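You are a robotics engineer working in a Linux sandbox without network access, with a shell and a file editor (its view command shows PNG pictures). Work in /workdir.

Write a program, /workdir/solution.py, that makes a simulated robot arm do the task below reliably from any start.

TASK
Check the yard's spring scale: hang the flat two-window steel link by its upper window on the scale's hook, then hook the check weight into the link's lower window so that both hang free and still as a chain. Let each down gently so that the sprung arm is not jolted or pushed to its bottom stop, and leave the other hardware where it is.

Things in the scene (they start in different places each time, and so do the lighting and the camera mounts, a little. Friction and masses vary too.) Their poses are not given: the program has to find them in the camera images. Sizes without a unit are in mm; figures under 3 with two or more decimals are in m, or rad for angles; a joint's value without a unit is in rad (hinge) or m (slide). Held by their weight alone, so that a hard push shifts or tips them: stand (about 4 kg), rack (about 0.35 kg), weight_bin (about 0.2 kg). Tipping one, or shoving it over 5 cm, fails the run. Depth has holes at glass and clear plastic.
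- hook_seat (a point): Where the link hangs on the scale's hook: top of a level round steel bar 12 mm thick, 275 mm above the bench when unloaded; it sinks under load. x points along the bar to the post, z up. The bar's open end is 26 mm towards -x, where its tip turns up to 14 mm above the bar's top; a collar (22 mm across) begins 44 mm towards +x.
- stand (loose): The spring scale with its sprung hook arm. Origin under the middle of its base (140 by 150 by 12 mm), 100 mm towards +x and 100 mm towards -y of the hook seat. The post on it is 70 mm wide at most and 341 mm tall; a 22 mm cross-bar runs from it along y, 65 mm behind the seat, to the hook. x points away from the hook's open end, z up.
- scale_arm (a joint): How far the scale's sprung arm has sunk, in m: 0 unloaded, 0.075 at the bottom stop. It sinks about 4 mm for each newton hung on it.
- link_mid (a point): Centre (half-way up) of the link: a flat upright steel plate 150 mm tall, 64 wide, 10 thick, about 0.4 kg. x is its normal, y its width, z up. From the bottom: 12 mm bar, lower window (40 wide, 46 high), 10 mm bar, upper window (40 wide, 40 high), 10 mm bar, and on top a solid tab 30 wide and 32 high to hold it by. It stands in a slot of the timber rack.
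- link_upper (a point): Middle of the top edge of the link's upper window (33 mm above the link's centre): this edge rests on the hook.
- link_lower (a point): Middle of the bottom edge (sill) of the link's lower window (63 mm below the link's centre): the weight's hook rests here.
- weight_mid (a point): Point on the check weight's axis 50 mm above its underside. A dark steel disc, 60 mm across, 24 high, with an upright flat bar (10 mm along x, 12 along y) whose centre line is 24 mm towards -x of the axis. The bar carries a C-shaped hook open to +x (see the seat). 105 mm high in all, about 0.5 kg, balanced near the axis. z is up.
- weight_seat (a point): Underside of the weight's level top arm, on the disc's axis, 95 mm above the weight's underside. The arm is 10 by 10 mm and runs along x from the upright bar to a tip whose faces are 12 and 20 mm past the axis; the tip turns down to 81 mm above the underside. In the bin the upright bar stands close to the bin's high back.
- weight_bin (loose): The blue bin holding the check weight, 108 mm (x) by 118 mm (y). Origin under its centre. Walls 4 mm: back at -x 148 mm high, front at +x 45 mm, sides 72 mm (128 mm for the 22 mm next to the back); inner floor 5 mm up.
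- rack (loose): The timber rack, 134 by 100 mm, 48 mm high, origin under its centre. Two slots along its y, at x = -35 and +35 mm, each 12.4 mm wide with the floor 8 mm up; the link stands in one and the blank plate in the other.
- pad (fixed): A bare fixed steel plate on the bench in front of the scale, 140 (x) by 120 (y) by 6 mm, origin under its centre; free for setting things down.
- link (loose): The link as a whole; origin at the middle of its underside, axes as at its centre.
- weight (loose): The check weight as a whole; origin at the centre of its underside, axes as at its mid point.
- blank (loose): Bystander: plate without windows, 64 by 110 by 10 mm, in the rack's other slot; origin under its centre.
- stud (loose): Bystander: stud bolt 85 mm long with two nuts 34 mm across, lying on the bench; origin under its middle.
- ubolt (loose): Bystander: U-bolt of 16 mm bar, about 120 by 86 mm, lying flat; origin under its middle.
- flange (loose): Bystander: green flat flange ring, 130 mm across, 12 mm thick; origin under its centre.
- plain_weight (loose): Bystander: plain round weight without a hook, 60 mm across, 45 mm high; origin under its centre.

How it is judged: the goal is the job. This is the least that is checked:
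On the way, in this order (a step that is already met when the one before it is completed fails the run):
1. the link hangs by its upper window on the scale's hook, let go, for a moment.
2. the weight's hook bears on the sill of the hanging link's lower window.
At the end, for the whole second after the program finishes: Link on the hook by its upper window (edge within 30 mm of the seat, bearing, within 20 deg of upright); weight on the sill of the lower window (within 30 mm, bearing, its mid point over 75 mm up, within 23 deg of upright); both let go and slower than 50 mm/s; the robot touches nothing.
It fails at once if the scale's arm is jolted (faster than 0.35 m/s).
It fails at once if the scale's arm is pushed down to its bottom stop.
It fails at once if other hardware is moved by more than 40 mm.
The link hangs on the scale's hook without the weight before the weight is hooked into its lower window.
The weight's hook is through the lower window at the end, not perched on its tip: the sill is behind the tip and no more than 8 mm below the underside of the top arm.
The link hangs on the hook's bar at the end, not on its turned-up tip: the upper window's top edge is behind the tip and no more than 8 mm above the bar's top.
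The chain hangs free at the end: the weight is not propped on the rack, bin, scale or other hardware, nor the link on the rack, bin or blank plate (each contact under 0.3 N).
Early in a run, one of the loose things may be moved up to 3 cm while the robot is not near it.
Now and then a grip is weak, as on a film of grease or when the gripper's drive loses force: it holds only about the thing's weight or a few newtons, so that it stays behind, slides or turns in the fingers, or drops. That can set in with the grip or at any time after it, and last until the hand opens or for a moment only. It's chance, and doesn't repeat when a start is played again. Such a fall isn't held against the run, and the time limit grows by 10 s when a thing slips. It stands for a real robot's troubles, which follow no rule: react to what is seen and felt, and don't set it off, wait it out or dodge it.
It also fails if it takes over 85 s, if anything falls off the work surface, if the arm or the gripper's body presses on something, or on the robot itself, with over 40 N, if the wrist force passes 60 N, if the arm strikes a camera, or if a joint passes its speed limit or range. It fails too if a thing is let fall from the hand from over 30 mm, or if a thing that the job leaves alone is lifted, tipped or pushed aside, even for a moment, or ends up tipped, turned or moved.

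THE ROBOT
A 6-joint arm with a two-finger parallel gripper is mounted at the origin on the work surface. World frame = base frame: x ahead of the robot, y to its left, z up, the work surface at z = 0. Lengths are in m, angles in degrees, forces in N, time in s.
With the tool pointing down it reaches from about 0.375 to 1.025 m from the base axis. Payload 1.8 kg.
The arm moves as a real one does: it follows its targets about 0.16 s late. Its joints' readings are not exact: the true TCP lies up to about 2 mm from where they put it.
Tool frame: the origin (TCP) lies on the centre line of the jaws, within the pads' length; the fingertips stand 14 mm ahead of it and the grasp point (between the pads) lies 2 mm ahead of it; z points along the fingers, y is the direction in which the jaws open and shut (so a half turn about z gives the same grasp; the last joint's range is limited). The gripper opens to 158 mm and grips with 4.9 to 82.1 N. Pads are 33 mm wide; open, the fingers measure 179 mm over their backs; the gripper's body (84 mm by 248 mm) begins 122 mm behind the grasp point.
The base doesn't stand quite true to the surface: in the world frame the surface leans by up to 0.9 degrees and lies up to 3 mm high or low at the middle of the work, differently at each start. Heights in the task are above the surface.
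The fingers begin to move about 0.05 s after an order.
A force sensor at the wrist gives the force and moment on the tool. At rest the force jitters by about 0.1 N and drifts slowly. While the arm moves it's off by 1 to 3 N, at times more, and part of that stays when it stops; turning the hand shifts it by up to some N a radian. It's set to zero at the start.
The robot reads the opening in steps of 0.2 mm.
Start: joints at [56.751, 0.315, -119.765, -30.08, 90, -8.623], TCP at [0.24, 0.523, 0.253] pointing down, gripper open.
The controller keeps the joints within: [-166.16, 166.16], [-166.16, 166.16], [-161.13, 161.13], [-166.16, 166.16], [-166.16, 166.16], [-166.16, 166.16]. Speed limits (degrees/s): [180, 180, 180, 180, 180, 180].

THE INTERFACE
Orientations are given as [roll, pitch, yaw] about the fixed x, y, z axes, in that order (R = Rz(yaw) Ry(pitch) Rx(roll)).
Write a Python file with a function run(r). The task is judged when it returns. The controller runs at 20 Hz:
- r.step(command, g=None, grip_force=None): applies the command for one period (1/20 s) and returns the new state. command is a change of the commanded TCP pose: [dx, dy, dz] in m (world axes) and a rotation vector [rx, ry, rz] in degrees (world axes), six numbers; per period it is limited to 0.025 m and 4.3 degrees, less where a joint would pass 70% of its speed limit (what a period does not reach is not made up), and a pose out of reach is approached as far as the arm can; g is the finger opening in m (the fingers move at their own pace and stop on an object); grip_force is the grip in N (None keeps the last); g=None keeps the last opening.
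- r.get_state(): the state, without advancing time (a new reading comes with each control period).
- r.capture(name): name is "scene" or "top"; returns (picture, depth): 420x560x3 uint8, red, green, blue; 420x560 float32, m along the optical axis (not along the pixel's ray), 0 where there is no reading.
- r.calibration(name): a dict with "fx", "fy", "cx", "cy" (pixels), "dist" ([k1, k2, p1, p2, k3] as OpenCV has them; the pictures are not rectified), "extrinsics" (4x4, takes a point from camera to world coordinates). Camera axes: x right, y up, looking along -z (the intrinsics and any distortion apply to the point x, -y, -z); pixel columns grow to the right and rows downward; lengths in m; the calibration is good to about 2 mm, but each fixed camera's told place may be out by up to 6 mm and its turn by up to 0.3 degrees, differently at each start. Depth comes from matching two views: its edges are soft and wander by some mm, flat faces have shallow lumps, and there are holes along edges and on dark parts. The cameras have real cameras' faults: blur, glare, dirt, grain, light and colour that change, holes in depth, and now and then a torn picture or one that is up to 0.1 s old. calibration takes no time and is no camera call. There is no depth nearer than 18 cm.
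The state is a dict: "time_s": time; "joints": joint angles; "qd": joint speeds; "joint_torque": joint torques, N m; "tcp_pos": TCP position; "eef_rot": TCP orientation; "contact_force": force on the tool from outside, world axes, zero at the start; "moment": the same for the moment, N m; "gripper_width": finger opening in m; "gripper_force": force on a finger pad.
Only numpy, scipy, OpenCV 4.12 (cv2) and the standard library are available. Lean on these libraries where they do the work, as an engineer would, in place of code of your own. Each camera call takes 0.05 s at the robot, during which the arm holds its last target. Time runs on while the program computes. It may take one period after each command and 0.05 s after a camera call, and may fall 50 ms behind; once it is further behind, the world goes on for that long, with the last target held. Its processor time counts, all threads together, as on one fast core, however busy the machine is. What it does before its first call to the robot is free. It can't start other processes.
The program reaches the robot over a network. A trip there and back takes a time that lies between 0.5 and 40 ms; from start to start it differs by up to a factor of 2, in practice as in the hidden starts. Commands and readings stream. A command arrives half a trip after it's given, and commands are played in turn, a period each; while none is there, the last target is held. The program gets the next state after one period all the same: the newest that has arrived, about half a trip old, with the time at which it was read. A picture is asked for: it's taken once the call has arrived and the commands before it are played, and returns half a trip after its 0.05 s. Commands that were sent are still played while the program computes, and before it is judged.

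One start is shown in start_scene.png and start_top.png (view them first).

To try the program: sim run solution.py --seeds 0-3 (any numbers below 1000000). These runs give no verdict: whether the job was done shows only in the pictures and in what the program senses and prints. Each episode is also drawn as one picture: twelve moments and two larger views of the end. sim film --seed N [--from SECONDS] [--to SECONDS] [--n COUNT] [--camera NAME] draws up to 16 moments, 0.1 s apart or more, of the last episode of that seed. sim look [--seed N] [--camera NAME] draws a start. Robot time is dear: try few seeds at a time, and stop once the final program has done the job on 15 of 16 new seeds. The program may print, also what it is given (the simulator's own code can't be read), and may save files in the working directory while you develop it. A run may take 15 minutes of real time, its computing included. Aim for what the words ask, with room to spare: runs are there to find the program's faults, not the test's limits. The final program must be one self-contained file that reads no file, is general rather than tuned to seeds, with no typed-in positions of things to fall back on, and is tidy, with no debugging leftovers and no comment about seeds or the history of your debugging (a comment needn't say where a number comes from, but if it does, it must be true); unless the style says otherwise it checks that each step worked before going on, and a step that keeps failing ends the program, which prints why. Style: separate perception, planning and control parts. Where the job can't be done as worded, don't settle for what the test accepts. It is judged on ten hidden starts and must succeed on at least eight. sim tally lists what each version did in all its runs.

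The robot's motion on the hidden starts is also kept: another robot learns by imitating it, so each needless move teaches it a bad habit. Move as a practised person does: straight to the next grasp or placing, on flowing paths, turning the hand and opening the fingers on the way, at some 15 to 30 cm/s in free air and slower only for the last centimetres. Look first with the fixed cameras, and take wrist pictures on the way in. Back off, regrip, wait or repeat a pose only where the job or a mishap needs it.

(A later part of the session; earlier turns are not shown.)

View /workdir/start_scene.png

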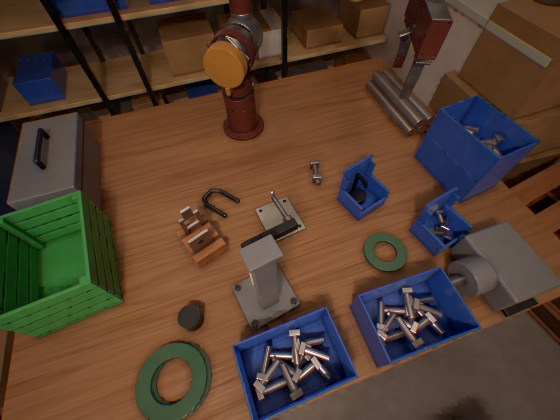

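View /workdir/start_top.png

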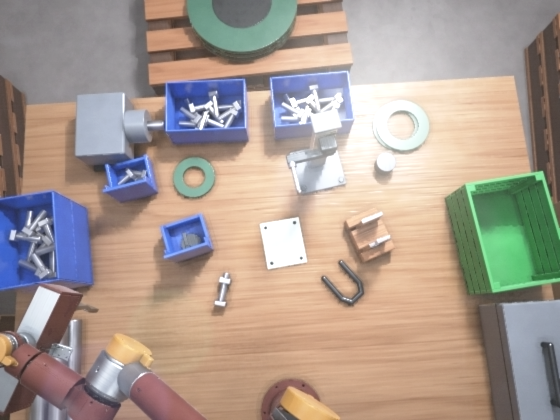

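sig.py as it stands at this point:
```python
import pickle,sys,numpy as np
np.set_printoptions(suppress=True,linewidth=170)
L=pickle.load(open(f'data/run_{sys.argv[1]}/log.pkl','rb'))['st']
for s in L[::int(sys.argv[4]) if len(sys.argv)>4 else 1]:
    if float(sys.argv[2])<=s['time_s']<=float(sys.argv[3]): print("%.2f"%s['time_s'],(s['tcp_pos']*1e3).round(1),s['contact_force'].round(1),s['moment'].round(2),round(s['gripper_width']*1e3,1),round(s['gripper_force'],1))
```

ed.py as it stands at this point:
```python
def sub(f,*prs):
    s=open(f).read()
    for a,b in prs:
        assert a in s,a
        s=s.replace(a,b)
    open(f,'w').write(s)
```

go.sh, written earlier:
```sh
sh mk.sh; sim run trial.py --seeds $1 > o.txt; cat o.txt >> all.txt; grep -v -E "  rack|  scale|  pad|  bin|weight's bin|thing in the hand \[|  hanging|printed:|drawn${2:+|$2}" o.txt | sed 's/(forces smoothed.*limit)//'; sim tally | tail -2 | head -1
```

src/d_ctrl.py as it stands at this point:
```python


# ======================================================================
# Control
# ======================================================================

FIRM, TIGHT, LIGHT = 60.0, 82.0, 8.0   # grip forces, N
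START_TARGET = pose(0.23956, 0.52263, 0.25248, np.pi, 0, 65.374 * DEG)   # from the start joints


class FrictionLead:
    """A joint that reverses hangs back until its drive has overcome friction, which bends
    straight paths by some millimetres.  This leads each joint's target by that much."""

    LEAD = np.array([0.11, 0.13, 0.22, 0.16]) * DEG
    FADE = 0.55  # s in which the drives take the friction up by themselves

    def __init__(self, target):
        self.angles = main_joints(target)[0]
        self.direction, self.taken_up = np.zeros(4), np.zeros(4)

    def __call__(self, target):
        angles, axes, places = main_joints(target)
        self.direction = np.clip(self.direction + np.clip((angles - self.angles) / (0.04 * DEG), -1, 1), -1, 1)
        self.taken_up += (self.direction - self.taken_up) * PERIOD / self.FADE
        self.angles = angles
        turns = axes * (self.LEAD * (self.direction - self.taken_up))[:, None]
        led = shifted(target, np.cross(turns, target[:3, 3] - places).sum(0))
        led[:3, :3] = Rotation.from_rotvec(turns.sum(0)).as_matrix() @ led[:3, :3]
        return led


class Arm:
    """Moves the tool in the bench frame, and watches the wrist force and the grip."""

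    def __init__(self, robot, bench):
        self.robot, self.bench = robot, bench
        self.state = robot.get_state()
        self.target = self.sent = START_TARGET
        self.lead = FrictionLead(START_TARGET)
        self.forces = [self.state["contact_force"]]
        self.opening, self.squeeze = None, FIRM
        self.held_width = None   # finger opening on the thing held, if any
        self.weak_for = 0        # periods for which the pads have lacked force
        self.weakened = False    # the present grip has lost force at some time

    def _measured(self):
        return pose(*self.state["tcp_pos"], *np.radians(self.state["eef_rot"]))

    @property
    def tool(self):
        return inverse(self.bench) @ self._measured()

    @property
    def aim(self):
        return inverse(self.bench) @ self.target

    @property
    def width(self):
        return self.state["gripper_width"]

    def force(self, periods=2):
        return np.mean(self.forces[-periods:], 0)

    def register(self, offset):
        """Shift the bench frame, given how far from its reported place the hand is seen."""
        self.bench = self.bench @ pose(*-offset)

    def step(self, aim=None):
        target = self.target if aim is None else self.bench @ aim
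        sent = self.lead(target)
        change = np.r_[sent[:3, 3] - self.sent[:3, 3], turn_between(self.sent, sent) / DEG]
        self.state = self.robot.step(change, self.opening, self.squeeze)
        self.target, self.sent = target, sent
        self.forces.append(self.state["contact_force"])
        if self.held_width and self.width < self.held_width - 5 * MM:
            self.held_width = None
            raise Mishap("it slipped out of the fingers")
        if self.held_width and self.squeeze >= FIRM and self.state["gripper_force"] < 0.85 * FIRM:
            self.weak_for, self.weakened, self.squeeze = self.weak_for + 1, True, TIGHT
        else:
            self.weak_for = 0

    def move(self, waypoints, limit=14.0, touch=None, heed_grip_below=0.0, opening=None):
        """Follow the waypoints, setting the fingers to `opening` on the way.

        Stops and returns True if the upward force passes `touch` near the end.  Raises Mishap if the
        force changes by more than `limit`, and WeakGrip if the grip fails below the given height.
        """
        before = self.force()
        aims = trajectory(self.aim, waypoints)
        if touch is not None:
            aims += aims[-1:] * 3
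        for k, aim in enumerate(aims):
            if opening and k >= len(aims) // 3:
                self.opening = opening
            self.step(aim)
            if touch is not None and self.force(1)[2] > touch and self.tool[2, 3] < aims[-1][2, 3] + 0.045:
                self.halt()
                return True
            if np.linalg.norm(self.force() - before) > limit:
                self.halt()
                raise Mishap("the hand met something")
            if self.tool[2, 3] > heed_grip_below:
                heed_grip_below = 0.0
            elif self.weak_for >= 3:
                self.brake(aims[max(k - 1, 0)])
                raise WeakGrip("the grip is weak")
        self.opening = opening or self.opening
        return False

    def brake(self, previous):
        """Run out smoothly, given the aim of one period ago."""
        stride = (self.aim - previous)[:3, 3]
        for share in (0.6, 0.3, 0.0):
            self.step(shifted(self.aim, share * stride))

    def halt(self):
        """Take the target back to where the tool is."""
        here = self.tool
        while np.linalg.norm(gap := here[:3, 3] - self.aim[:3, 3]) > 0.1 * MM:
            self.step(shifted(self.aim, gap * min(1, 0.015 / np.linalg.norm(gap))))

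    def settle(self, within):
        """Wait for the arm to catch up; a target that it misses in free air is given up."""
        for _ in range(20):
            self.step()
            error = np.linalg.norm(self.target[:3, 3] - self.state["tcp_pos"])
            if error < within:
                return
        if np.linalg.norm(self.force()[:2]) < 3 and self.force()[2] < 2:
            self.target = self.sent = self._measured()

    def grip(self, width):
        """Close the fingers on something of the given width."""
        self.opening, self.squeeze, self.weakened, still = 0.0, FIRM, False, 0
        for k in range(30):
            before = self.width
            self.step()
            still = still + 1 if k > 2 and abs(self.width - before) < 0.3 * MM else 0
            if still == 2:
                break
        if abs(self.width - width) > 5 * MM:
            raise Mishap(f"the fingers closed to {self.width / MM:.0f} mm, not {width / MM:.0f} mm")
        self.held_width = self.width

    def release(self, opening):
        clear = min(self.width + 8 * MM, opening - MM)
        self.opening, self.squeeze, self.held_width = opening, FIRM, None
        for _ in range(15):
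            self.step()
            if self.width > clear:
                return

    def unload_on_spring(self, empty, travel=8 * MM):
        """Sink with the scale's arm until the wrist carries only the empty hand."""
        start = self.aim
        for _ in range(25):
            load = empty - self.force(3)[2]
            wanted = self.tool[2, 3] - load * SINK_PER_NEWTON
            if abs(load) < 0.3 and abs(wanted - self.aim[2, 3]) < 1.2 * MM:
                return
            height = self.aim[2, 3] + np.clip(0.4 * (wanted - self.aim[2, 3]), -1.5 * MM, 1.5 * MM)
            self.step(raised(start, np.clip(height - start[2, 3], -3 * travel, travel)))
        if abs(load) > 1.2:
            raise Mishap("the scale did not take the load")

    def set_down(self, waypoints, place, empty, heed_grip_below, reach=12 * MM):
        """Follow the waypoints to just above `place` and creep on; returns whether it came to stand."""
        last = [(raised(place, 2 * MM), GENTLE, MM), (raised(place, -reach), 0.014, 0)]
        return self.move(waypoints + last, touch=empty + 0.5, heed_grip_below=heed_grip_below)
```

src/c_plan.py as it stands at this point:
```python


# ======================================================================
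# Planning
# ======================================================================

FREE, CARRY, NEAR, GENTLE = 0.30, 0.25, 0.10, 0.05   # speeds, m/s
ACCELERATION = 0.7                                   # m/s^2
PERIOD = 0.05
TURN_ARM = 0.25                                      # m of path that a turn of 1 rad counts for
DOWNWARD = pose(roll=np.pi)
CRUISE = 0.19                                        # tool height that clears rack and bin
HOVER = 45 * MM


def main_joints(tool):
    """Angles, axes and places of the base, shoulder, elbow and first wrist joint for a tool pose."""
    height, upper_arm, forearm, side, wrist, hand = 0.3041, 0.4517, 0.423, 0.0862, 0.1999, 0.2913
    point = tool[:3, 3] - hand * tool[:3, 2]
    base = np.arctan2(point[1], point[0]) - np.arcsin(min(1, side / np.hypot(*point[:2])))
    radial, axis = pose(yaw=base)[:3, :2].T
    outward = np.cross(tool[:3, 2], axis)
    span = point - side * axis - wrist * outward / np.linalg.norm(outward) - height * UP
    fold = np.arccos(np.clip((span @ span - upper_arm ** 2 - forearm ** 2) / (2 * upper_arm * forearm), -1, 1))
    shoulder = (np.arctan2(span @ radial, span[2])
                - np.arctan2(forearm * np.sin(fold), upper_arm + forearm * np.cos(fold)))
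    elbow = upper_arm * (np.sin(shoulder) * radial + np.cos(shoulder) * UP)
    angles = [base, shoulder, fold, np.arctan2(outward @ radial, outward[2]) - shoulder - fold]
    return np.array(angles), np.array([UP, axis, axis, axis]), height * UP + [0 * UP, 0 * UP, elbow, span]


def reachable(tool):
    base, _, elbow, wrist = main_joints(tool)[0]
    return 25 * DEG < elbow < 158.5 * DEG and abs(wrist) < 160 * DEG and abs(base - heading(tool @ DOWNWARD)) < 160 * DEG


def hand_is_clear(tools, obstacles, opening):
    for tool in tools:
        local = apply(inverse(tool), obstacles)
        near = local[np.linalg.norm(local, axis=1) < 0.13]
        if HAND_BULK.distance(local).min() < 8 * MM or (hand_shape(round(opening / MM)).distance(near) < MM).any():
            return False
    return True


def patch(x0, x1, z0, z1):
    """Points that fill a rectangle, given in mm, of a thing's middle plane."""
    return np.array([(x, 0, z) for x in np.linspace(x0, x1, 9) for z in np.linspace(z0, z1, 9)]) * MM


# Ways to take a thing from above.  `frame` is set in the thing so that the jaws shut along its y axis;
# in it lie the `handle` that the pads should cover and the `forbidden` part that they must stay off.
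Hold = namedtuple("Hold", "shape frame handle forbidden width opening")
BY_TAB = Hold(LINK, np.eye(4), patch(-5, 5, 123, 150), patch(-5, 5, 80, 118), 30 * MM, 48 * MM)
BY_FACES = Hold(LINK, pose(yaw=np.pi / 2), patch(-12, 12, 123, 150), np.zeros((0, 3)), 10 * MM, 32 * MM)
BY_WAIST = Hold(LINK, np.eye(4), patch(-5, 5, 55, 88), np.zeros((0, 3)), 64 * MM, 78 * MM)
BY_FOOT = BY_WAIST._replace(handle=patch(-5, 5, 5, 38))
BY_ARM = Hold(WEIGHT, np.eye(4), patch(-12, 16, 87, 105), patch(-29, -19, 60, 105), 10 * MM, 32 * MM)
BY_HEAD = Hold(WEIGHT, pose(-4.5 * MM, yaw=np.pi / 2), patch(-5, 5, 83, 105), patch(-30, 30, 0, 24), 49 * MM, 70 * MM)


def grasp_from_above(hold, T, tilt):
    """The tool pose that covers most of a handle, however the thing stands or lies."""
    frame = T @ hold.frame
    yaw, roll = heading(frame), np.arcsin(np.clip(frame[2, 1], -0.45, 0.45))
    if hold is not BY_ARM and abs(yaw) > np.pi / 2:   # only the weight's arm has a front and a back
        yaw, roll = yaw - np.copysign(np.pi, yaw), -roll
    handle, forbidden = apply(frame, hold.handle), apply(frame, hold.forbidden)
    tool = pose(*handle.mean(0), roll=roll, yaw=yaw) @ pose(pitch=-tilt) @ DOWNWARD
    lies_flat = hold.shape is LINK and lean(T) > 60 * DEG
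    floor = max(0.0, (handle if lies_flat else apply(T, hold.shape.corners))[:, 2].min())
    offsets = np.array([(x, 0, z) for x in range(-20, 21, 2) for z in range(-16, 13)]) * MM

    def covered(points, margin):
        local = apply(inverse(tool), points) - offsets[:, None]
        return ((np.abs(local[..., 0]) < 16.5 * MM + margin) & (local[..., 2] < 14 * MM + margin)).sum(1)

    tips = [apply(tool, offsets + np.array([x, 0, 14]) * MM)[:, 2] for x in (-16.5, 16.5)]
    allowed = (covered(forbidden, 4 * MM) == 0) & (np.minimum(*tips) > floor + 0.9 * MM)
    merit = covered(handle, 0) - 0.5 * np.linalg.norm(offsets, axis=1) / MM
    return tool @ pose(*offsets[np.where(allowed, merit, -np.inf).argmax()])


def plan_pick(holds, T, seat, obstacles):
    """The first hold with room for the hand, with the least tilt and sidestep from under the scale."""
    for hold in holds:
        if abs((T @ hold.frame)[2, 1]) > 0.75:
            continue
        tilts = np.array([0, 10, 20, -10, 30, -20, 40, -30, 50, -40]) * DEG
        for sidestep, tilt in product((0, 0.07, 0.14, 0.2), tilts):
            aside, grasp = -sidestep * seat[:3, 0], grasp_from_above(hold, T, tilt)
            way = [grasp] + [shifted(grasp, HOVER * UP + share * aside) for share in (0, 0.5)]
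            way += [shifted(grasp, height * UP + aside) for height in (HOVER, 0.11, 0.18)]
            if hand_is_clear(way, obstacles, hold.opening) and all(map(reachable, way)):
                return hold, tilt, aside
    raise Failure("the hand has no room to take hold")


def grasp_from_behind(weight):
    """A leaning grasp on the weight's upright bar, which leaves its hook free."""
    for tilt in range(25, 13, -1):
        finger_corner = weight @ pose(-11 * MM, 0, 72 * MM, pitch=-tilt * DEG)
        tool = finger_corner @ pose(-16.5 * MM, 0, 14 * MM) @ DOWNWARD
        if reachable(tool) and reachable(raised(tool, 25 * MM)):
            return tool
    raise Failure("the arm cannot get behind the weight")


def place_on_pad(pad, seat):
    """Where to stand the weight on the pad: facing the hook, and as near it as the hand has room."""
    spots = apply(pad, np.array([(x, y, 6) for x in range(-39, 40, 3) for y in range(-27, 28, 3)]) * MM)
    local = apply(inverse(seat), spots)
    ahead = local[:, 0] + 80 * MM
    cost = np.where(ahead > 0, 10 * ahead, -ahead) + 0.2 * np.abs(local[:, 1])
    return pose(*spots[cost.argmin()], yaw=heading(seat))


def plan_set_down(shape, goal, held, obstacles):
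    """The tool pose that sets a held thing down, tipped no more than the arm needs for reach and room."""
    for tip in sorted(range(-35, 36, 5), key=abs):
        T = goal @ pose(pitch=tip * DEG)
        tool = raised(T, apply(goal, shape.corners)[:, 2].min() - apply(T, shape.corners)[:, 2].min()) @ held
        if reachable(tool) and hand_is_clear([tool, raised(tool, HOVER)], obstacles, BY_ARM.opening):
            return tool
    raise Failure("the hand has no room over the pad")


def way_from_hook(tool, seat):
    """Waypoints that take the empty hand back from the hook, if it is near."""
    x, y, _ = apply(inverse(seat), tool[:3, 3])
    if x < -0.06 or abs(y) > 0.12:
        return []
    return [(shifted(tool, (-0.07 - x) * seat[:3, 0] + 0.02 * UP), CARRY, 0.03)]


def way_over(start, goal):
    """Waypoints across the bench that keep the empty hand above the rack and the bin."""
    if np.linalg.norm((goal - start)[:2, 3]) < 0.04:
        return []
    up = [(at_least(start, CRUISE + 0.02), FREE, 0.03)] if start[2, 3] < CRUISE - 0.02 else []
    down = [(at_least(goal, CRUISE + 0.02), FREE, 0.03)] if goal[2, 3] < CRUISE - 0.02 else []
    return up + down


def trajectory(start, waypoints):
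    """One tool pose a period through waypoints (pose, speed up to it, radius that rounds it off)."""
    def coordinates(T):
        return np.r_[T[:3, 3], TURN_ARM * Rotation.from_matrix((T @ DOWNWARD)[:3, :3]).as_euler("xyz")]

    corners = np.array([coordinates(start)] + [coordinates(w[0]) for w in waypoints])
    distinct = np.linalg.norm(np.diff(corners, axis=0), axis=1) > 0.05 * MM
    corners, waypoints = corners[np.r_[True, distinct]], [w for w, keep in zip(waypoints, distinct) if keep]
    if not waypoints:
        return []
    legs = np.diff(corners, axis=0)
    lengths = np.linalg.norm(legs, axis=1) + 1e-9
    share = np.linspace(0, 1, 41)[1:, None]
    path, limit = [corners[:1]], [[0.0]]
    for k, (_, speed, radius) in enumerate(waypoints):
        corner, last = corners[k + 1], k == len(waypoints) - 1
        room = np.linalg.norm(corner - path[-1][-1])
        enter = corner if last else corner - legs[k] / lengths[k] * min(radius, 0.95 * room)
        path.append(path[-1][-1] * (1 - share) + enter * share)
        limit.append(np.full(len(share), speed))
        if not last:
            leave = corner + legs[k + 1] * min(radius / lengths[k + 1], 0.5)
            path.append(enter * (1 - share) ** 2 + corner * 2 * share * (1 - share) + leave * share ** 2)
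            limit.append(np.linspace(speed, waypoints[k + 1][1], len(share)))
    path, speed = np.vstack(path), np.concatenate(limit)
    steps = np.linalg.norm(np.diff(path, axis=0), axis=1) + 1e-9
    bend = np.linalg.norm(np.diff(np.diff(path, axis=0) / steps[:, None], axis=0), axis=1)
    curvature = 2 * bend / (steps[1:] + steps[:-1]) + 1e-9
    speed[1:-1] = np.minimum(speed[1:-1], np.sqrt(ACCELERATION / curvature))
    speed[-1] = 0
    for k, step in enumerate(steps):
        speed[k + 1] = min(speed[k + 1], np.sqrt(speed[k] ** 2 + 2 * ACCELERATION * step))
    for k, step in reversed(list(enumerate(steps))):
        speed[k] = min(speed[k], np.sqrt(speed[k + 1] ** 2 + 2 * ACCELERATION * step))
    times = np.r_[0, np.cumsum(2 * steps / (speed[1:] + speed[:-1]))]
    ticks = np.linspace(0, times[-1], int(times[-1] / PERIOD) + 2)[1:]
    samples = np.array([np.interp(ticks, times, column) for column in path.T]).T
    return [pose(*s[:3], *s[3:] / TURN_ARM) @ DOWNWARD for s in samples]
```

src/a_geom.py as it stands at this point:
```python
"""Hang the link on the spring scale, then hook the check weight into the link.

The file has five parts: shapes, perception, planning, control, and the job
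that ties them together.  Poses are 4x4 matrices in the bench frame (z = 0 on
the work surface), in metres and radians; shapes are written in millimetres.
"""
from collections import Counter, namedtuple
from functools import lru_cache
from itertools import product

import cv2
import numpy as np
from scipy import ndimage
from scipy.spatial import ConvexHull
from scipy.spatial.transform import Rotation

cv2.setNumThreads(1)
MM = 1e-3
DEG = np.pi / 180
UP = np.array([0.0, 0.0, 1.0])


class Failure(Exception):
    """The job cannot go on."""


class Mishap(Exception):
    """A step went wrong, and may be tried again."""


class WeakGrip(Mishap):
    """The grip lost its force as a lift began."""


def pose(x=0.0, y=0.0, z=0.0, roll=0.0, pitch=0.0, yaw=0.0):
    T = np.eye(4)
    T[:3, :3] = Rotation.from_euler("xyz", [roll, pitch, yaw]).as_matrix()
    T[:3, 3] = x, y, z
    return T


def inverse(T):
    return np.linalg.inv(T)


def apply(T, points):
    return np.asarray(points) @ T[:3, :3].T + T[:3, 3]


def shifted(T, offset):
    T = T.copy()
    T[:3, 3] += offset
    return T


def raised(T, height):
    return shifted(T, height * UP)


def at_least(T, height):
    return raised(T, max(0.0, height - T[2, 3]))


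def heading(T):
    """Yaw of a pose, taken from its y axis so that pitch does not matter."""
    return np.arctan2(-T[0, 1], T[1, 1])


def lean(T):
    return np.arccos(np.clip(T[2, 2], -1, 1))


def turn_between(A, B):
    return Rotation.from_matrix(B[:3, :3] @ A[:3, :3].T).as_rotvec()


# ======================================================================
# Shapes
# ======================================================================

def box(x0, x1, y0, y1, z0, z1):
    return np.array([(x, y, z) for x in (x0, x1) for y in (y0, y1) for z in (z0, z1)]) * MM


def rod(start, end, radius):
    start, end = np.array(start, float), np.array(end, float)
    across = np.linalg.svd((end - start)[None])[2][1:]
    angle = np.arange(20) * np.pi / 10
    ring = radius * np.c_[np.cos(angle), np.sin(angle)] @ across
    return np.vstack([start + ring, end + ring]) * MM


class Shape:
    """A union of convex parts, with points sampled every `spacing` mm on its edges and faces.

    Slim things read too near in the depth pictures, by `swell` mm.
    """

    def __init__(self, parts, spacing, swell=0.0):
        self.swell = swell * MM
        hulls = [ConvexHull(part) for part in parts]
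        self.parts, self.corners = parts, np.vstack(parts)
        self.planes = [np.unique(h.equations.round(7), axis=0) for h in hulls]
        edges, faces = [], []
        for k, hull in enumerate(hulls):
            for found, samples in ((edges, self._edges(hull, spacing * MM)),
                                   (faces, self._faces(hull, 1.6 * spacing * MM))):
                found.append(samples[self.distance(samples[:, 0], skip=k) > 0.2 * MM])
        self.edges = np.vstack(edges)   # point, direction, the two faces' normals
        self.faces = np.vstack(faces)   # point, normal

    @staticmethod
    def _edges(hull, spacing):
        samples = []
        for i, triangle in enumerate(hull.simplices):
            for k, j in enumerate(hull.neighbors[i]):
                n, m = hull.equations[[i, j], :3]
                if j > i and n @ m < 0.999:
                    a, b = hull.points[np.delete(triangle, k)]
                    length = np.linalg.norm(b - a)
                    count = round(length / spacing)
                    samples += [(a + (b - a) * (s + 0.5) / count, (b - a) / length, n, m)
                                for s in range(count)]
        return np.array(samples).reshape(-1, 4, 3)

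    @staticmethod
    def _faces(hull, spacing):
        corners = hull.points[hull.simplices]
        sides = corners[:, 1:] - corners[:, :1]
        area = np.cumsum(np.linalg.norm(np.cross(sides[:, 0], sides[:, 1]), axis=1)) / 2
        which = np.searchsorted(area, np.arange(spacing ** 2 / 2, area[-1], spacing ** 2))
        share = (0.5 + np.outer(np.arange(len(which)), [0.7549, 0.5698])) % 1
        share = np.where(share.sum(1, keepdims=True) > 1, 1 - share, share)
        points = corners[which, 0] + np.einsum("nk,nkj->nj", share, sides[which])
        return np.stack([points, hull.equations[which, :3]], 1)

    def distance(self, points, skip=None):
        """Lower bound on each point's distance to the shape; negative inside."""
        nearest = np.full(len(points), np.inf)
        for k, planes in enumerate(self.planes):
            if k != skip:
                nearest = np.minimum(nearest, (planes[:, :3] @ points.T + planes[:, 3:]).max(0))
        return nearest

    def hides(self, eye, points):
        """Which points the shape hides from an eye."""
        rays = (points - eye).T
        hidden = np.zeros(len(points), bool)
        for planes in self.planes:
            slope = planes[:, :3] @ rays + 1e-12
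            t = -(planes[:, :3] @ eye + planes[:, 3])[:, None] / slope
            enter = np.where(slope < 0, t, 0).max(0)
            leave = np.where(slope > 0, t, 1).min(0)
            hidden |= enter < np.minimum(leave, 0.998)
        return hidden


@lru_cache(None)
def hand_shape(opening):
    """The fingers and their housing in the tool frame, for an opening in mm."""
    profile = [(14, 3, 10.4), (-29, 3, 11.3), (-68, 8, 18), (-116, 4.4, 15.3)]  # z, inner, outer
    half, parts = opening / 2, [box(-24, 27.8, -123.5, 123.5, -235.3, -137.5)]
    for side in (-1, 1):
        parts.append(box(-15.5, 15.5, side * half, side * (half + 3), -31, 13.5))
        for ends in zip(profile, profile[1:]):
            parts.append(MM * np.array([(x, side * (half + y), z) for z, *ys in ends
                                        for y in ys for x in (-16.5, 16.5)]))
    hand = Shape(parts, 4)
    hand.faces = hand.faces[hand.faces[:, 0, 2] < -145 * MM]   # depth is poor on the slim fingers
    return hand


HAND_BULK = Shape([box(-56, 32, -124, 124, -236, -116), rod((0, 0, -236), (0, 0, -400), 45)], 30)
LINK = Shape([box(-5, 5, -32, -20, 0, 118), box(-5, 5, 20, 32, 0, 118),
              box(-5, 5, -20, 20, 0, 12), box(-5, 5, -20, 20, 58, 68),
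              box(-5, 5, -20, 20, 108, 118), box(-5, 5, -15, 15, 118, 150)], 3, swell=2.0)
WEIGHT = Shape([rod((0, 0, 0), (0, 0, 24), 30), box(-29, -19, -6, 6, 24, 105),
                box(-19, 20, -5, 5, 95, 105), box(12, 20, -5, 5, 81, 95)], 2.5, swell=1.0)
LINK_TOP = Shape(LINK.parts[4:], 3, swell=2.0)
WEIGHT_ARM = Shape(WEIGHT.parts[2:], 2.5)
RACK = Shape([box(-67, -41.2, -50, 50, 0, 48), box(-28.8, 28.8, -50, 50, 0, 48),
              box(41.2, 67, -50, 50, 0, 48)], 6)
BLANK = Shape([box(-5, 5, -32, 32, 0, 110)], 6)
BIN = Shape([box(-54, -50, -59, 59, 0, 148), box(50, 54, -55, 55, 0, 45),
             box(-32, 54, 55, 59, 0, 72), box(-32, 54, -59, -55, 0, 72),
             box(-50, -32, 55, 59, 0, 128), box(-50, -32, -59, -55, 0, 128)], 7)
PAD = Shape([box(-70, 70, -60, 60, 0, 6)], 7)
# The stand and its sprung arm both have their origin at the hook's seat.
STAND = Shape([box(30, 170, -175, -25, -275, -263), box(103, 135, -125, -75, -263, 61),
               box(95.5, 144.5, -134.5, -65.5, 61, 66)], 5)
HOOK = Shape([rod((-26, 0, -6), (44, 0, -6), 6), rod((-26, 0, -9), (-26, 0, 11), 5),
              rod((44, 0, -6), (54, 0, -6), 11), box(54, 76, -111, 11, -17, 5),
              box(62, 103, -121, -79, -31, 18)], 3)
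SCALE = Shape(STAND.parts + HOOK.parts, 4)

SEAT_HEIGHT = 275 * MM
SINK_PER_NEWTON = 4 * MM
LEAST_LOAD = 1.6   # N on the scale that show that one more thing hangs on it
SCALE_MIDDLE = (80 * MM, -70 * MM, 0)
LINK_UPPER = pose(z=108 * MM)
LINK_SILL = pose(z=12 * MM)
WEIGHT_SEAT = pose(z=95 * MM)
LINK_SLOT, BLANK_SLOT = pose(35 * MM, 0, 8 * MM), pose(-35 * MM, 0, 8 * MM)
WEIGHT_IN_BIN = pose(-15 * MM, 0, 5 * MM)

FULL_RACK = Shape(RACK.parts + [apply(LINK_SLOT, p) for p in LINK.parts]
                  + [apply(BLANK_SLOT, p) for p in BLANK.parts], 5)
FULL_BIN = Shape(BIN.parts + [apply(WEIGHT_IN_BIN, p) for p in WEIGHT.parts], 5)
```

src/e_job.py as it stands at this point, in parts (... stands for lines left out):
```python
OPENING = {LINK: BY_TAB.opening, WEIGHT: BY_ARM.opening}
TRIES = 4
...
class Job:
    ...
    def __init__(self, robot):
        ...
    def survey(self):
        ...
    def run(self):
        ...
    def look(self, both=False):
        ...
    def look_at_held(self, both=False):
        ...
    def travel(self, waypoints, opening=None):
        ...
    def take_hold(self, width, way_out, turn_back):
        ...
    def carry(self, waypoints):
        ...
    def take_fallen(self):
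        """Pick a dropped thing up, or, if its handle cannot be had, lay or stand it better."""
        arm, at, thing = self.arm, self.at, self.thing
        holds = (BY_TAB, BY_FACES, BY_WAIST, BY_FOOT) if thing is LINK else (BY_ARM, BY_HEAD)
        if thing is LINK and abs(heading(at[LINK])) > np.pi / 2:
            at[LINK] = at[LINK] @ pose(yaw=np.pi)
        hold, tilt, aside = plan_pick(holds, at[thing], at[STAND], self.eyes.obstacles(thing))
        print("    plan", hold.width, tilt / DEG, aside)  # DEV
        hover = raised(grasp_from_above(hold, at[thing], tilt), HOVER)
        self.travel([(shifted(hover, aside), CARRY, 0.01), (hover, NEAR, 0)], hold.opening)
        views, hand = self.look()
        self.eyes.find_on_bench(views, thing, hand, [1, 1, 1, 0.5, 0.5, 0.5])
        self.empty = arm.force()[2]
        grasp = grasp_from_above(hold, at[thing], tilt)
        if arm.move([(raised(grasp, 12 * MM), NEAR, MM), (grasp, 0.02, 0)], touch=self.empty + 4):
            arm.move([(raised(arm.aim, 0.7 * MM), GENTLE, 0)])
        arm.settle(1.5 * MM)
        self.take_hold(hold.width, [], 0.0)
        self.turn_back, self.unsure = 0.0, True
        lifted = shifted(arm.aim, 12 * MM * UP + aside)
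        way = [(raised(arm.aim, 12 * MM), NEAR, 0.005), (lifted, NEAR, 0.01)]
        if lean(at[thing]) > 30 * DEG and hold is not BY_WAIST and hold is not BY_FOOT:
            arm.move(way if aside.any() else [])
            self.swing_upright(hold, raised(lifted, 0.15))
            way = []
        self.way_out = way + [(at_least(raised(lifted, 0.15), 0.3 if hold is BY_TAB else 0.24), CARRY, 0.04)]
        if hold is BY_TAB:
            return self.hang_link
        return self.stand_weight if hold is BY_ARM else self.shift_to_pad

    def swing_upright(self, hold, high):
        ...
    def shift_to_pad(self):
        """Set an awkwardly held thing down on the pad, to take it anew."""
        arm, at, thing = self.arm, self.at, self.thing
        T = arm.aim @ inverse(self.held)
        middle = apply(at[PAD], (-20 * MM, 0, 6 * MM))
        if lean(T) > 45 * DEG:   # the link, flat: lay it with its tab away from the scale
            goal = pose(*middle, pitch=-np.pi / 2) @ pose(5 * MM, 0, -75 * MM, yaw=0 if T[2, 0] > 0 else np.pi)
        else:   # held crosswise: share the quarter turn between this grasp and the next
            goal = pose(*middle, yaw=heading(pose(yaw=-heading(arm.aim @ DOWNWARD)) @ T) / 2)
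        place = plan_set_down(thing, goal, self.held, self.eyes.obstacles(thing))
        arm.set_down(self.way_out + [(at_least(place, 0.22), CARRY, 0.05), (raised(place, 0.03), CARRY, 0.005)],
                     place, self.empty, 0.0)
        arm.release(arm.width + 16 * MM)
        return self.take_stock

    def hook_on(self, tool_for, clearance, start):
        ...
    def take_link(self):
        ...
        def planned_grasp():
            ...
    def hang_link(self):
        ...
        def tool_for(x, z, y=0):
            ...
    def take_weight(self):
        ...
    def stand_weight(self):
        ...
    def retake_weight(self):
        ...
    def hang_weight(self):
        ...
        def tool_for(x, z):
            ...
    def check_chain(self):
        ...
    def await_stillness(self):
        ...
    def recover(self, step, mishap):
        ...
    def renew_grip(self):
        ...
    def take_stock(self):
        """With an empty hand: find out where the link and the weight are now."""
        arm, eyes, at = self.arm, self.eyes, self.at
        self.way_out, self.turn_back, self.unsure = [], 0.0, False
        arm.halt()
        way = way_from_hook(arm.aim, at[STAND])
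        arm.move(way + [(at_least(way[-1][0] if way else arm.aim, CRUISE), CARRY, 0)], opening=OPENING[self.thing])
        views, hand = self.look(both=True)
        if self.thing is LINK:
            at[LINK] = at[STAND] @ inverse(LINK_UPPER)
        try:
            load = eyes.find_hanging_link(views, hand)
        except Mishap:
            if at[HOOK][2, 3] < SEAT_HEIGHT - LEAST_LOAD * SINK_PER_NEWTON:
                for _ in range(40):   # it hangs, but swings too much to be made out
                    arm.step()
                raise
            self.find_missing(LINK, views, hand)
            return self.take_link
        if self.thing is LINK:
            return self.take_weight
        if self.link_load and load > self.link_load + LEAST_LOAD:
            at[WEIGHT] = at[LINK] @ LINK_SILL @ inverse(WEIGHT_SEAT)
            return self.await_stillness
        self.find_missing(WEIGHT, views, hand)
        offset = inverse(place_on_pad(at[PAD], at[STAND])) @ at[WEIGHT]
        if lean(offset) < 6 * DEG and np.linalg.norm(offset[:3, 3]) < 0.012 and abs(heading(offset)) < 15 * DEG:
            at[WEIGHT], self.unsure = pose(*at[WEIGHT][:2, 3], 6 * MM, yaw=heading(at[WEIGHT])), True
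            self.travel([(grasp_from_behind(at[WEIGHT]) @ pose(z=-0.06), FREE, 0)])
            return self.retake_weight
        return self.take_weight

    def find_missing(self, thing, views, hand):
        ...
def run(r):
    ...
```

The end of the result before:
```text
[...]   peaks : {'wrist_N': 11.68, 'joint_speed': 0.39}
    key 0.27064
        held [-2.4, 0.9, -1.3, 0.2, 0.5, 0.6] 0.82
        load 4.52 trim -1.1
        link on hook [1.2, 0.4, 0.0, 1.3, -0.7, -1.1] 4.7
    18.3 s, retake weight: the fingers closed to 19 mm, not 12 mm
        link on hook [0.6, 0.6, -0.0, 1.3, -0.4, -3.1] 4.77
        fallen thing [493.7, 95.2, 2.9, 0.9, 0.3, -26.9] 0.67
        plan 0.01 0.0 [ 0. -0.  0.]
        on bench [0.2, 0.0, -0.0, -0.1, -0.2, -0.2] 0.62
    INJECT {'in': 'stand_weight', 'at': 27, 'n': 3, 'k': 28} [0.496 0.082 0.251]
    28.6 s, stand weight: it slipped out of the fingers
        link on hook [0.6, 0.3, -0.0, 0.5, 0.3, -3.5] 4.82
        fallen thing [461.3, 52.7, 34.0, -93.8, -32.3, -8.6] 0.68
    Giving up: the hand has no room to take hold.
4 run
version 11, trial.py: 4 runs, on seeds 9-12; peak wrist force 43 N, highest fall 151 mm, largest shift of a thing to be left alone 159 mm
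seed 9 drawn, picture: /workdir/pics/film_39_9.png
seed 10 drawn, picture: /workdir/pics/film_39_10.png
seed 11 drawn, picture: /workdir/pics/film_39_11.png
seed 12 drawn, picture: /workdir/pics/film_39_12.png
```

```bash
cd /workdir; python3 sig.py 0.27064 14.3 18.3 2; grep -n "def take_weight" -A42 src/e_job.py; python3 sig.py 0.30544 22.4 24.6 2
```

View /workdir/pics/film_39_12.png

```text
14.33 [469.9 269.7 103. ] [-0.4 -0.2 -0.3] [-0.04  0.02  0.01] 32.0 0.0
14.43 [470.5 270.  103.4] [-0.  -0.  -0.1] [-0.04  0.02  0.01] 27.2 0.0
14.53 [470.5 269.9 103.4] [ 0.3  0.2 -0.5] [-0.08 -0.02  0.02] 9.7 60.0
14.63 [470.5 269.9 103.4] [-0.   0.7  0.2] [-0.   -0.07  0.01] 9.7 60.0
14.73 [470.6 269.8 103.4] [-0.7  1.   1.3] [0.1  0.17 0.02] 9.7 60.0
14.83 [470.6 269.3 103.3] [0.1 0.1 0.3] [-0.09 -0.    0.02] 14.5 0.0
14.93 [470.7 269.4 103.3] [-0.7  0.3 -0.5] [-0.03  0.09  0.01] 29.5 0.0
15.03 [471.4 269.1 103.7] [-0.5  0.1 -0.9] [0.01 0.07 0.01] 31.7 0.0
15.13 [472.4 265.4 103.5] [-0.   1.5  0.2] [ 0.   -0.03 -0.  ] 32.0 0.0
15.23 [472.1 257.7 102.8] [-0.1  2.8  0.9] [0.65 0.   0.03] 32.0 1.2
15.33 [473.7 247.4 103.2] [-0.5  3.6  3.6] [0.8  0.13 0.03] 32.0 1.4
15.43 [474.8 233.8 102.2] [0.1 4.2 0.5] [0.65 0.12 0.05] 32.0 1.2
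15.53 [475.5 220.2 100.9] [-0.5  2.9  1.7] [0.73 0.22 0.1 ] 32.0 1.4
15.63 [477.  207.1 101.2] [-0.4  2.9  2.3] [0.78 0.28 0.11] 32.0 1.5
15.73 [478.7 193.4 101.1] [-0.2  2.8  2.5] [0.73 0.29 0.12] 32.0 1.4
15.83 [480.4 180.3 100.9] [-2.4  2.7  2.7] [0.89 0.3  0.17] 32.0 1.7
15.93 [482.1 166.7 100.7] [0.  3.1 3.6] [0.87 0.23 0.19] 32.0 1.7
16.03 [483.5 153.1 100.1] [0.9 3.4 3.2] [0.88 0.25 0.18] 32.0 1.7
16.13 [484.8 139.3  99.3] [-0.2  2.9  2.5] [0.83 0.28 0.19] 32.0 1.7
16.23 [486.2 125.6  98.7] [-0.8  4.2  3.7] [0.9  0.31 0.25] 32.0 1.7
16.33 [487.6 111.4  98. ] [0.3 3.5 4.5] [0.87 0.3  0.26] 32.0 1.7
16.43 [488.9  97.   97.3] [0.4 2.3 2.2] [0.81 0.33 0.25] 32.0 1.6
16.53 [490.1  83.2  96.3] [-0.7  4.7  1.7] [0.82 0.34 0.28] 32.0 1.6
16.63 [491.4  69.5  95.6] [-0.3  4.9  3. ] [0.85 0.39 0.3 ] 32.0 1.7
16.73 [493.1  56.9  95.2] [-0.2  5.   5.4] [1.35 0.26 0.52] 32.0 2.8
16.83 [494.8  42.2  94.8] [-0.   4.2  4.9] [0.82 0.18 0.34] 32.0 1.8
16.93 [495.4  28.8  93.2] [0.2 5.  3.8] [1.04 0.33 0.38] 32.0 2.1
17.03 [495.2  18.8  91.3] [-3.8  5.   6.1] [1.5  1.07 0.64] 32.0 4.2
17.13 [495.3  10.6  91.1] [-4.2  2.1  5.5] [0.77 1.03 0.33] 32.0 3.5
17.23 [495.4   7.5  90.8] [-3.8  3.4  5.3] [0.84 1.14 0.36] 32.0 3.0
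17.33 [495.4   7.1  90.9] [-3.7  3.3  4.4] [0.84 1.12 0.36] 32.0 2.7
17.43 [495.1   7.   90.9] [-1.4  3.4  4.7] [0.88 0.52 0.37] 32.0 2.9
17.53 [494.8   6.8  90.8] [1.  3.2 5.4] [ 0.82 -0.15  0.32] 32.0 3.2
17.63 [494.6   6.7  90.7] [2.  2.9 5.7] [ 0.77 -0.39  0.31] 32.0 3.4
17.73 [494.6   6.7  90.7] [1.8 2.8 5.8] [ 0.79 -0.4   0.31] 32.0 3.4
17.83 [494.6   6.6  90.7] [1.7 2.9 5.9] [ 0.79 -0.41  0.32] 32.0 3.4
17.93 [494.6   6.6  90.7] [2.  2.9 6. ] [ 0.79 -0.42  0.33] 32.0 3.4
18.03 [494.6   6.6  90.7] [1.8 2.9 5.9] [ 0.79 -0.39  0.32] 32.0 3.4
18.13 [494.6   7.4  90.5] [3.  4.6 3.8] [ 1.2  -0.42  0.51] 27.2 2.8
18.23 [494.7   8.   90.6] [4.  4.7 4.6] [ 1.36 -0.75  0.54] 19.3 59.8
212:    def take_weight(self):
213-        """From above, which is the only way that the bin's high back leaves."""
214-        arm, eyes, at = self.arm, self.eyes, self.at
215-        self.thing = WEIGHT
216-        if WEIGHT in self.fallen:
217-            return self.take_fallen
218-        tilt = plan_pick([BY_ARM], at[WEIGHT], at[STAND], eyes.obstacles(WEIGHT))[1]
219-        hover = at_least(grasp_from_above(BY_ARM, at[WEIGHT], tilt), CRUISE - 0.015)
220-        self.travel([(at_least(hover, min(arm.aim[2, 3], 0.23)), FREE, 0.07), (hover, FREE, 0)])
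221-        views, hand = self.look(both=True)
222-        self.link_load = eyes.find_hanging_link(views, hand)
223-        eyes.find_weight_in_bin(views[:1], hand)
224-        self.empty = arm.force()[2]
225-        grasp = grasp_from_above(BY_ARM, at[WEIGHT], tilt)
226-        arm.move([(raised(grasp, 0.06), 0.15, 0.008), (raised(grasp, 0.03), 0.15, 0.008), (grasp, NEAR, 0)], limit=8)
227-        arm.settle(1.5 * MM)
228-        to_middle = (at[BIN] - at[WEIGHT])[:3, 3] * [1, 1, 0]
229-        self.take_hold(BY_ARM.width, [(raised(grasp, 0.015), 0.15, 0.01), (shifted(grasp, to_middle + 0.09 * UP), CARRY, 0.03),
230-                                 (shifted(grasp, to_middle + 0.165 * UP), CARRY, 0.045)], 0.1)
231-        return self.stand_weight
232-
233-    def stand_weight(self):
234-        """Stand the weight on the pad, where the hand can get behind it."""
235-        arm, at = self.arm, self.at
236-        spot = place_on_pad(at[PAD], at[STAND])
237-        obstacles = self.eyes.obstacles(WEIGHT)
238-        place = plan_set_down(WEIGHT, spot, self.held, obstacles)
239-        way = [(raised(place, 0.14), CARRY, 0.08)] if self.way_out else []
240-        if self.unsure or not way:
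241-            self.carry(way + [(raised(place, HOVER), CARRY, 0)])
242-            self.look_at_held()
243-            place, way, self.unsure = plan_set_down(WEIGHT, spot, self.held, obstacles), [], True
244-        way = self.way_out + way + [(raised(place, 0.022), CARRY, 0.005)]
245-        if not arm.set_down(way, place, self.empty, self.turn_back):
246-            raise Mishap("the weight did not meet the pad")
247-        self.unsure = self.unsure or arm.weakened or abs(arm.tool[2, 3] - place[2, 3]) > 3 * MM
248-        arm.release(OPENING[WEIGHT])
249-        at[WEIGHT] = spot
250-        return self.retake_weight
251-
252-    def retake_weight(self):
253-        arm, at = self.arm, self.at
254-        if self.unsure:
22.44 [439.4  86.4  68.5] [-0.1 -0.5 -0.8] [ 0.04 -0.15  0.  ] 70.0 0.0
22.54 [439.9  86.7  63.9] [-0.3 -0.1 -0.2] [ 0.03 -0.17  0.  ] 70.0 0.0
22.64 [439.9  87.1  62.7] [-0.6 -0.5 -0. ] [-0.01 -0.17  0.01] 70.0 0.0
22.74 [439.5  87.8  62.3] [-0.5 -0.4  0.2] [ 0.03 -0.14  0.01] 70.0 0.0
22.84 [439.   88.3  62. ] [-0.9 -0.7  0.5] [ 0.04 -0.14  0.01] 70.0 0.0
23.07 [438.3  89.   61.4] [-0.7 -0.5  0.2] [ 0.03 -0.16  0.01] 70.0 0.0
23.18 [438.2  89.1  61.3] [-0.9 -0.5  0.1] [ 0.02 -0.14  0.01] 70.0 0.0
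23.27 [438.4  89.2  61. ] [-0.6 -0.5  0.6] [ 0.02 -0.15  0.01] 70.0 0.0
23.38 [439.1  89.2  58.1] [ 0.1 -0.7  1.2] [ 0.02 -0.17  0.01] 70.0 0.0
23.48 [437.9  89.2  49.9] [-0.6 -0.6  0.4] [ 0.04 -0.14  0.01] 70.0 0.0
23.57 [436.6  89.1  40.2] [-1.  -0.6  1.3] [ 0.03 -0.14  0.03] 70.0 0.0
23.68 [435.4  89.   31.6] [-0.1  0.8 -0.4] [ 0.03 -0.16  0.  ] 70.0 0.0
23.77 [435.1  89.1  27. ] [-0.6 -0.  -0.6] [ 0.04 -0.16  0.01] 70.0 0.0
23.88 [436.1  89.1  25.2] [-0.2 -0.5 -0.1] [ 0.03 -0.17  0.03] 70.0 0.0
23.98 [436.4  89.1  23.6] [-7.2 -0.4 11.9] [-0.03  1.57 -0.03] 70.0 6.3
24.07 [436.6  89.1  23.1] [-19.4  -0.7  33.9] [-0.23  4.49 -0.15] 69.8 17.1
24.18 [436.5  89.2  23.4] [-13.7  -0.6  20.3] [-0.1   3.22 -0.09] 69.8 10.0
24.27 [436.4  89.2  23.5] [-9.8 -0.2 16.1] [-0.04  2.15 -0.07] 69.8 8.1
24.38 [436.3  89.2  23.7] [-4.5 -0.3  7.3] [ 0.05  0.86 -0.02] 70.0 3.8
24.48 [435.2  88.9  25.9] [-0.3 -1.  -1.7] [-0.03 -0.15  0.02] 70.0 0.0
24.57 [437.9  90.1  30.2] [2.9 2.1 1. ] [ 0.29 -0.45 -0.01] 70.0 0.0
```

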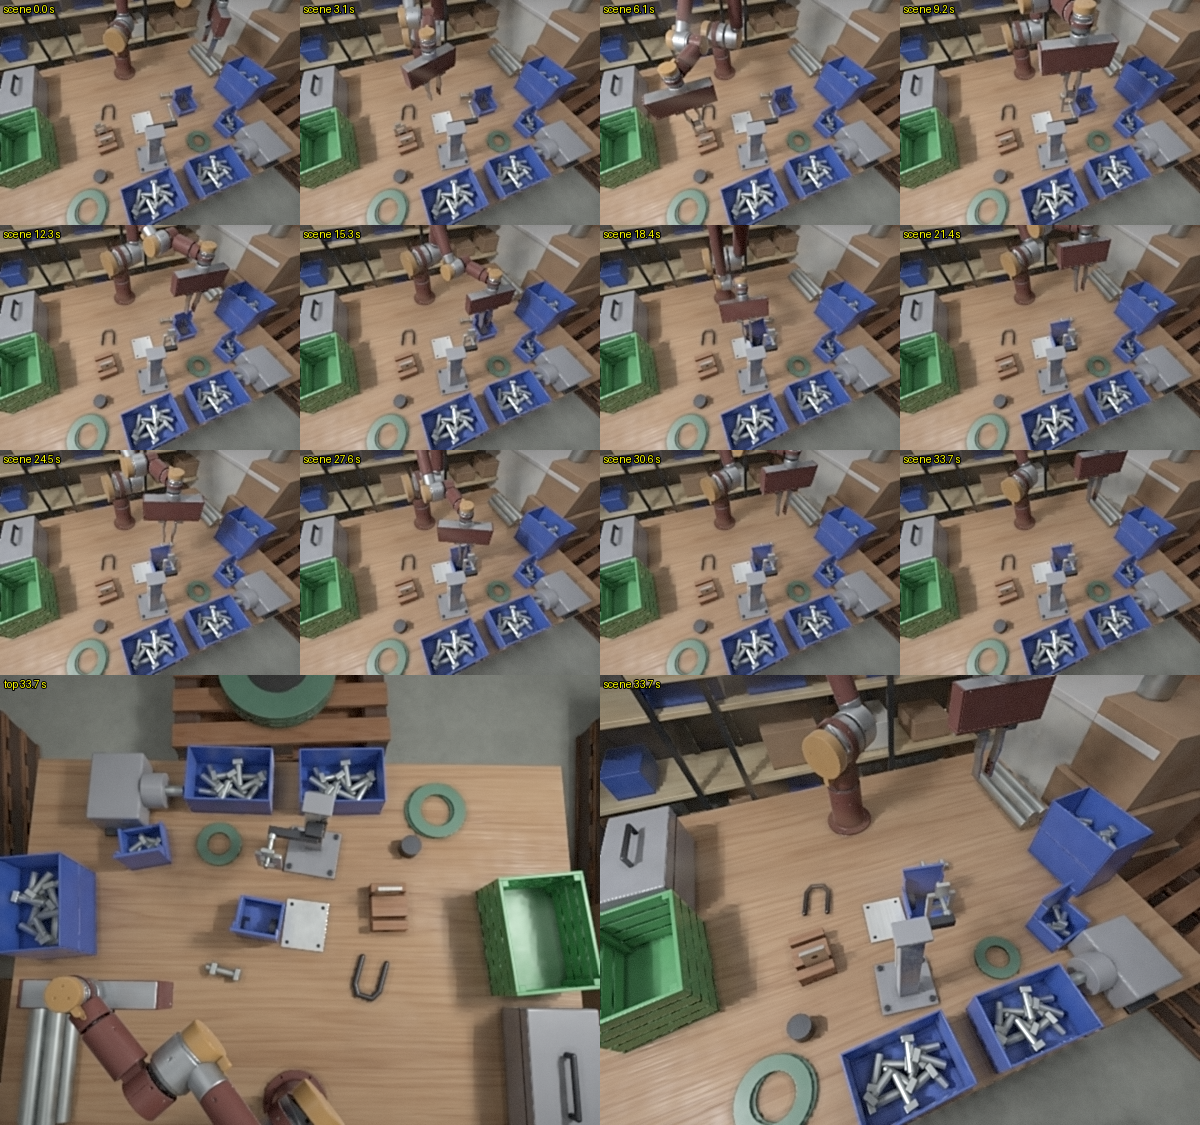

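```bash
cd /workdir; python3 - <<'E'
from ed import sub
s=open('src/d_ctrl.py').read()
a=s.index("        before = self.force()\n        aims");b=s.index("            if self.tool[2, 3] > heed_grip_below")
s=s[:a]+'''        before = self.force()
        aims = trajectory(self.aim, waypoints)
        last_stretch = np.inf
        if touch is not None:
            aims += aims[-1:] * 3
            away = [k for k, aim in enumerate(aims) if np.linalg.norm((aim - aims[-1])[:3, 3]) > 0.036]
            last_stretch = max(away, default=0)
        for k, aim in enumerate(aims):
            if opening and k >= len(aims) // 3:
                self.opening = opening
            self.step(aim)
            if k >= last_stretch and self.force(1)[2] > touch:
                self.halt()
                return True
            force = self.force()
            if np.linalg.norm(force - before) > limit and force @ force > before @ before:
                self.halt()
                raise Mishap("the hand met something")
'''+s[b:]
open('src/d_ctrl.py','w').write(s)
sub('src/d_ctrl.py',("touch=empty + 0.5","touch=empty + 1.5"))
sub('src/c_plan.py',("BY_FOOT = BY_WAIST._replace(handle=patch(-5, 5, 5, 38))\n",""),
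("""    tips = [apply(tool, offsets + np.array([x, 0, 14]) * MM)[:, 2] for x in (-16.5, 16.5)]
""","""    reach = hold.opening / 2 + 10 * MM
    tips = [apply(tool, offsets + (x * 16.5 * MM, y * reach, 14 * MM))[:, 2] for x in (-1, 1) for y in (-1, 1)]
"""),("np.minimum(*tips)","np.min(tips, 0)"),
("raised(T, apply(goal, shape.corners)[:, 2].min() - apply","raised(T, PAD_HEIGHT - apply"),("sets a held thing down, tipped","sets a held thing on the pad, tipped"),
("        if reachable(tool) and hand_is_clear([tool, raised(tool, HOVER)], obstacles, BY_ARM.opening)","        if reachable(tool) and hand_is_clear([tool, raised(tool, HOVER)], obstacles, BY_ARM.opening)"),
("np.clip(frame[2, 1], -0.45, 0.45))","np.clip(frame[2, 1], -0.45, 0.45))\n    if hold is BY_HEAD:   # it holds askew too, and a wide jaw would dip into the bench\n        roll = 0.0"))
sub('src/a_geom.py',("SINK_PER_NEWTON =","PAD_HEIGHT = 6 * MM\nSINK_PER_NEWTON ="))
s=open('src/e_job.py').read()
a=s.index("        T = arm.aim @ inverse(self.held)\n        middle");b=s.index("        place = plan_set_down(thing")
s=s[:a]+'''        T = pose(yaw=-heading(arm.aim @ DOWNWARD)) @ arm.aim @ inverse(self.held)   # with the hand facing ahead
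        middle = apply(at[PAD], (-20 * MM, 0, PAD_HEIGHT))
        if thing is LINK:   # lengthwise; if it is on its edge, leaning so that it tips over flat
            spin = np.arctan2(-T[2, 1], T[2, 0]) + (25 * DEG if abs(T[2, 1]) > 0.9 else 0)
            goal = pose(*middle, pitch=-np.pi / 2, yaw=np.pi * (T[0, 2] > 0)) @ pose(z=-75 * MM, yaw=spin)
        else:               # held crosswise: share the quarter turn between this grasp and the next
            goal = pose(*middle, yaw=heading(T) / 2)
'''+s[b:]
open('src/e_job.py','w').write(s)
sub('src/e_job.py',(", BY_WAIST, BY_FOOT) if",", BY_WAIST) if"),("and hold is not BY_WAIST and hold is not BY_FOOT:","and (thing is WEIGHT or hold is BY_TAB):"),
("arm.release(arm.width + 16 * MM)\n","arm.release(0.09)\n        arm.move([(raised(arm.aim, HOVER), NEAR, 0)])\n"),("(raised(grasp, 12 * MM), NEAR, MM), (grasp, 0.02, 0)], touch=self.empty + 4","(raised(grasp, 18 * MM), NEAR, MM), (grasp, 0.015, 0)], touch=self.empty + 4"),("2, 3], 6 * MM, yaw","2, 3], PAD_HEIGHT, yaw"))
E
sh go.sh 9 "hand err|  link \[|  weight \["; sh go.sh 11-12 "hand err|  link \[|  weight \["
```

```text
seed 9: ran (46.73 s, 0.92 s of it while the program computed)
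  peaks : {'wrist_N': 9.23, 'joint_speed': 0.7}
    key 0.30544
        held [-0.0, 0.9, 0.3, 0.2, 0.3, -0.3] 0.92
        load 3.34 trim -0.1
        link on hook [0.3, 0.9, -0.0, 0.2, -0.2, -0.3] 3.33
    INJECT {'in': 'stand_weight', 'at': 34, 'n': 3, 'k': 35} [ 0.504 -0.126  0.251]
    15.5 s, stand weight: it slipped out of the fingers
        link on hook [0.3, 1.3, 0.0, 0.3, 0.4, 0.6] 3.3
        fallen thing [343.1, -59.9, 28.4, 91.6, 83.5, -157.5] 0.88
        plan 0.01 10.0 [0. 0. 0.]
        on bench [-0.3, 2.5, 0.4, 0.6, 0.2, 0.0] 0.95
        held [-52.9, 2.7, 49.7, 3.9, 46.3, 4.2] 0.81
    33.5 s, stand weight: the weight did not meet the pad
        held [-3.3, -0.8, 11.3, 0.1, -9.3, -1.5] 0.86
        on bench [-1.4, -1.8, 0.0, 0.0, 0.0, -1.2] 0.79
        held [-0.5, 0.8, -0.7, -0.1, -0.0, 1.9] 0.8
        link on hook [0.2, 1.3, 0.0, 0.7, -0.4, -1.0] 3.33
        load 6.23 trim 0.0
        link on hook [0.2, 1.0, -0.0, 0.3, -0.3, -0.1] 9.79
        weight on sill [0.2, -1.2, 0.7, 0.2, -1.4, -4.2] 0
    Done: the link hangs on the scale and the weight hangs in the link.
1 run
version 12, trial.py: 1 runs, on seeds 9; peak wrist force 9 N, highest fall 117 mm, largest shift of a thing to be left alone 0 mm
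seed 11: ran (54.21 s, 1.74 s of it while the program computed)
  peaks : {'wrist_N': 11.64, 'joint_speed': 0.51}
    key 0.28108
    INJECT {'in': 'hang_link', 'at': 48, 'n': 5, 'k': 49} [0.539 0.041 0.323]
    8.5 s, hang link: it slipped out of the fingers
        fallen thing [571.8, 131.0, 27.3, 90.2, -2.0, 154.6] 0.76
        plan 0.01 -10.0 [ 0. -0.  0.]
        on bench [-0.4, -0.7, -0.2, 0.0, 0.1, -0.0] 0.84
        fallen thing [375.7, 18.3, 6.7, -46.9, -89.5, -126.3] 0.71
        plan 0.03 0.0 [ 0. -0.  0.]
        on bench [0.1, -0.4, 0.2, -0.1, -0.1, -0.1] 0.81
        held [4.1, -1.1, -3.7, -0.3, 1.6, 0.7] 0.86
        held [1.2, -0.5, -1.2, -0.1, -0.1, -0.8] 0.85
        load 4.41 trim -1.6
        link on hook [0.9, -0.5, 0.0, 0.8, -0.8, -1.8] 4.17
        held [2.1, 0.0, -0.3, 0.0, -0.4, 0.8] 0.7
        link on hook [0.4, -1.0, -0.0, 0.4, -0.8, -1.7] 4.17
        load 6.00 trim -0.8
        link on hook [0.6, -1.3, -0.0, 1.2, -0.1, 0.2] 10.08
        weight on sill [0.8, -1.8, -0.1, 0.0, 0.8, -1.7] 0
    Done: the link hangs on the scale and the weight hangs in the link.
seed 12: ran (40.12 s, 1.38 s of it while the program computed)
  peaks : {'wrist_N': 9.67, 'joint_speed': 0.42}
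    key 0.27064
        held [-3.0, 0.7, -1.7, 0.2, 1.0, -0.7] 0.83
        load 4.62 trim -1.5
        link on hook [1.4, 0.1, 0.0, 1.0, -0.4, -0.5] 4.73
    INJECT {'in': 'stand_weight', 'at': 27, 'n': 3, 'k': 28} [0.491 0.192 0.259]
    16.1 s, stand weight: it slipped out of the fingers
        link on hook [1.3, 0.3, 0.0, 0.2, -1.0, -0.5] 4.74
        fallen thing [441.4, 126.0, 25.2, 87.4, -83.1, -85.2] 0.85
        plan 0.01 -10.0 [ 0. -0.  0.]
        on bench [0.2, -0.5, 0.1, 0.1, 0.1, 0.3] 0.89
        held [7.8, 0.2, -9.7, 0.3, -5.5, -2.5] 0.89
        on bench [-0.6, -2.5, 0.0, 0.0, 0.0, 1.3] 0.85
        held [-0.8, 0.3, -0.3, -0.1, 0.2, 0.6] 0.73
        link on hook [1.5, -0.5, -0.0, 1.0, -0.9, -1.8] 4.84
        load 5.18 trim 0.8
        link on hook [1.1, -0.4, -0.0, 1.8, -1.0, -1.2] 10.68
        weight on sill [-0.8, -3.0, -0.8, -1.4, 0.8, -0.1] 0
    Done: the link hangs on the scale and the weight hangs in the link.
2 run
version 12, trial.py: 3 runs, on seeds 9,11-12; peak wrist force 12 N, highest fall 124 mm, largest shift of a thing to be left alone 5 mm
```

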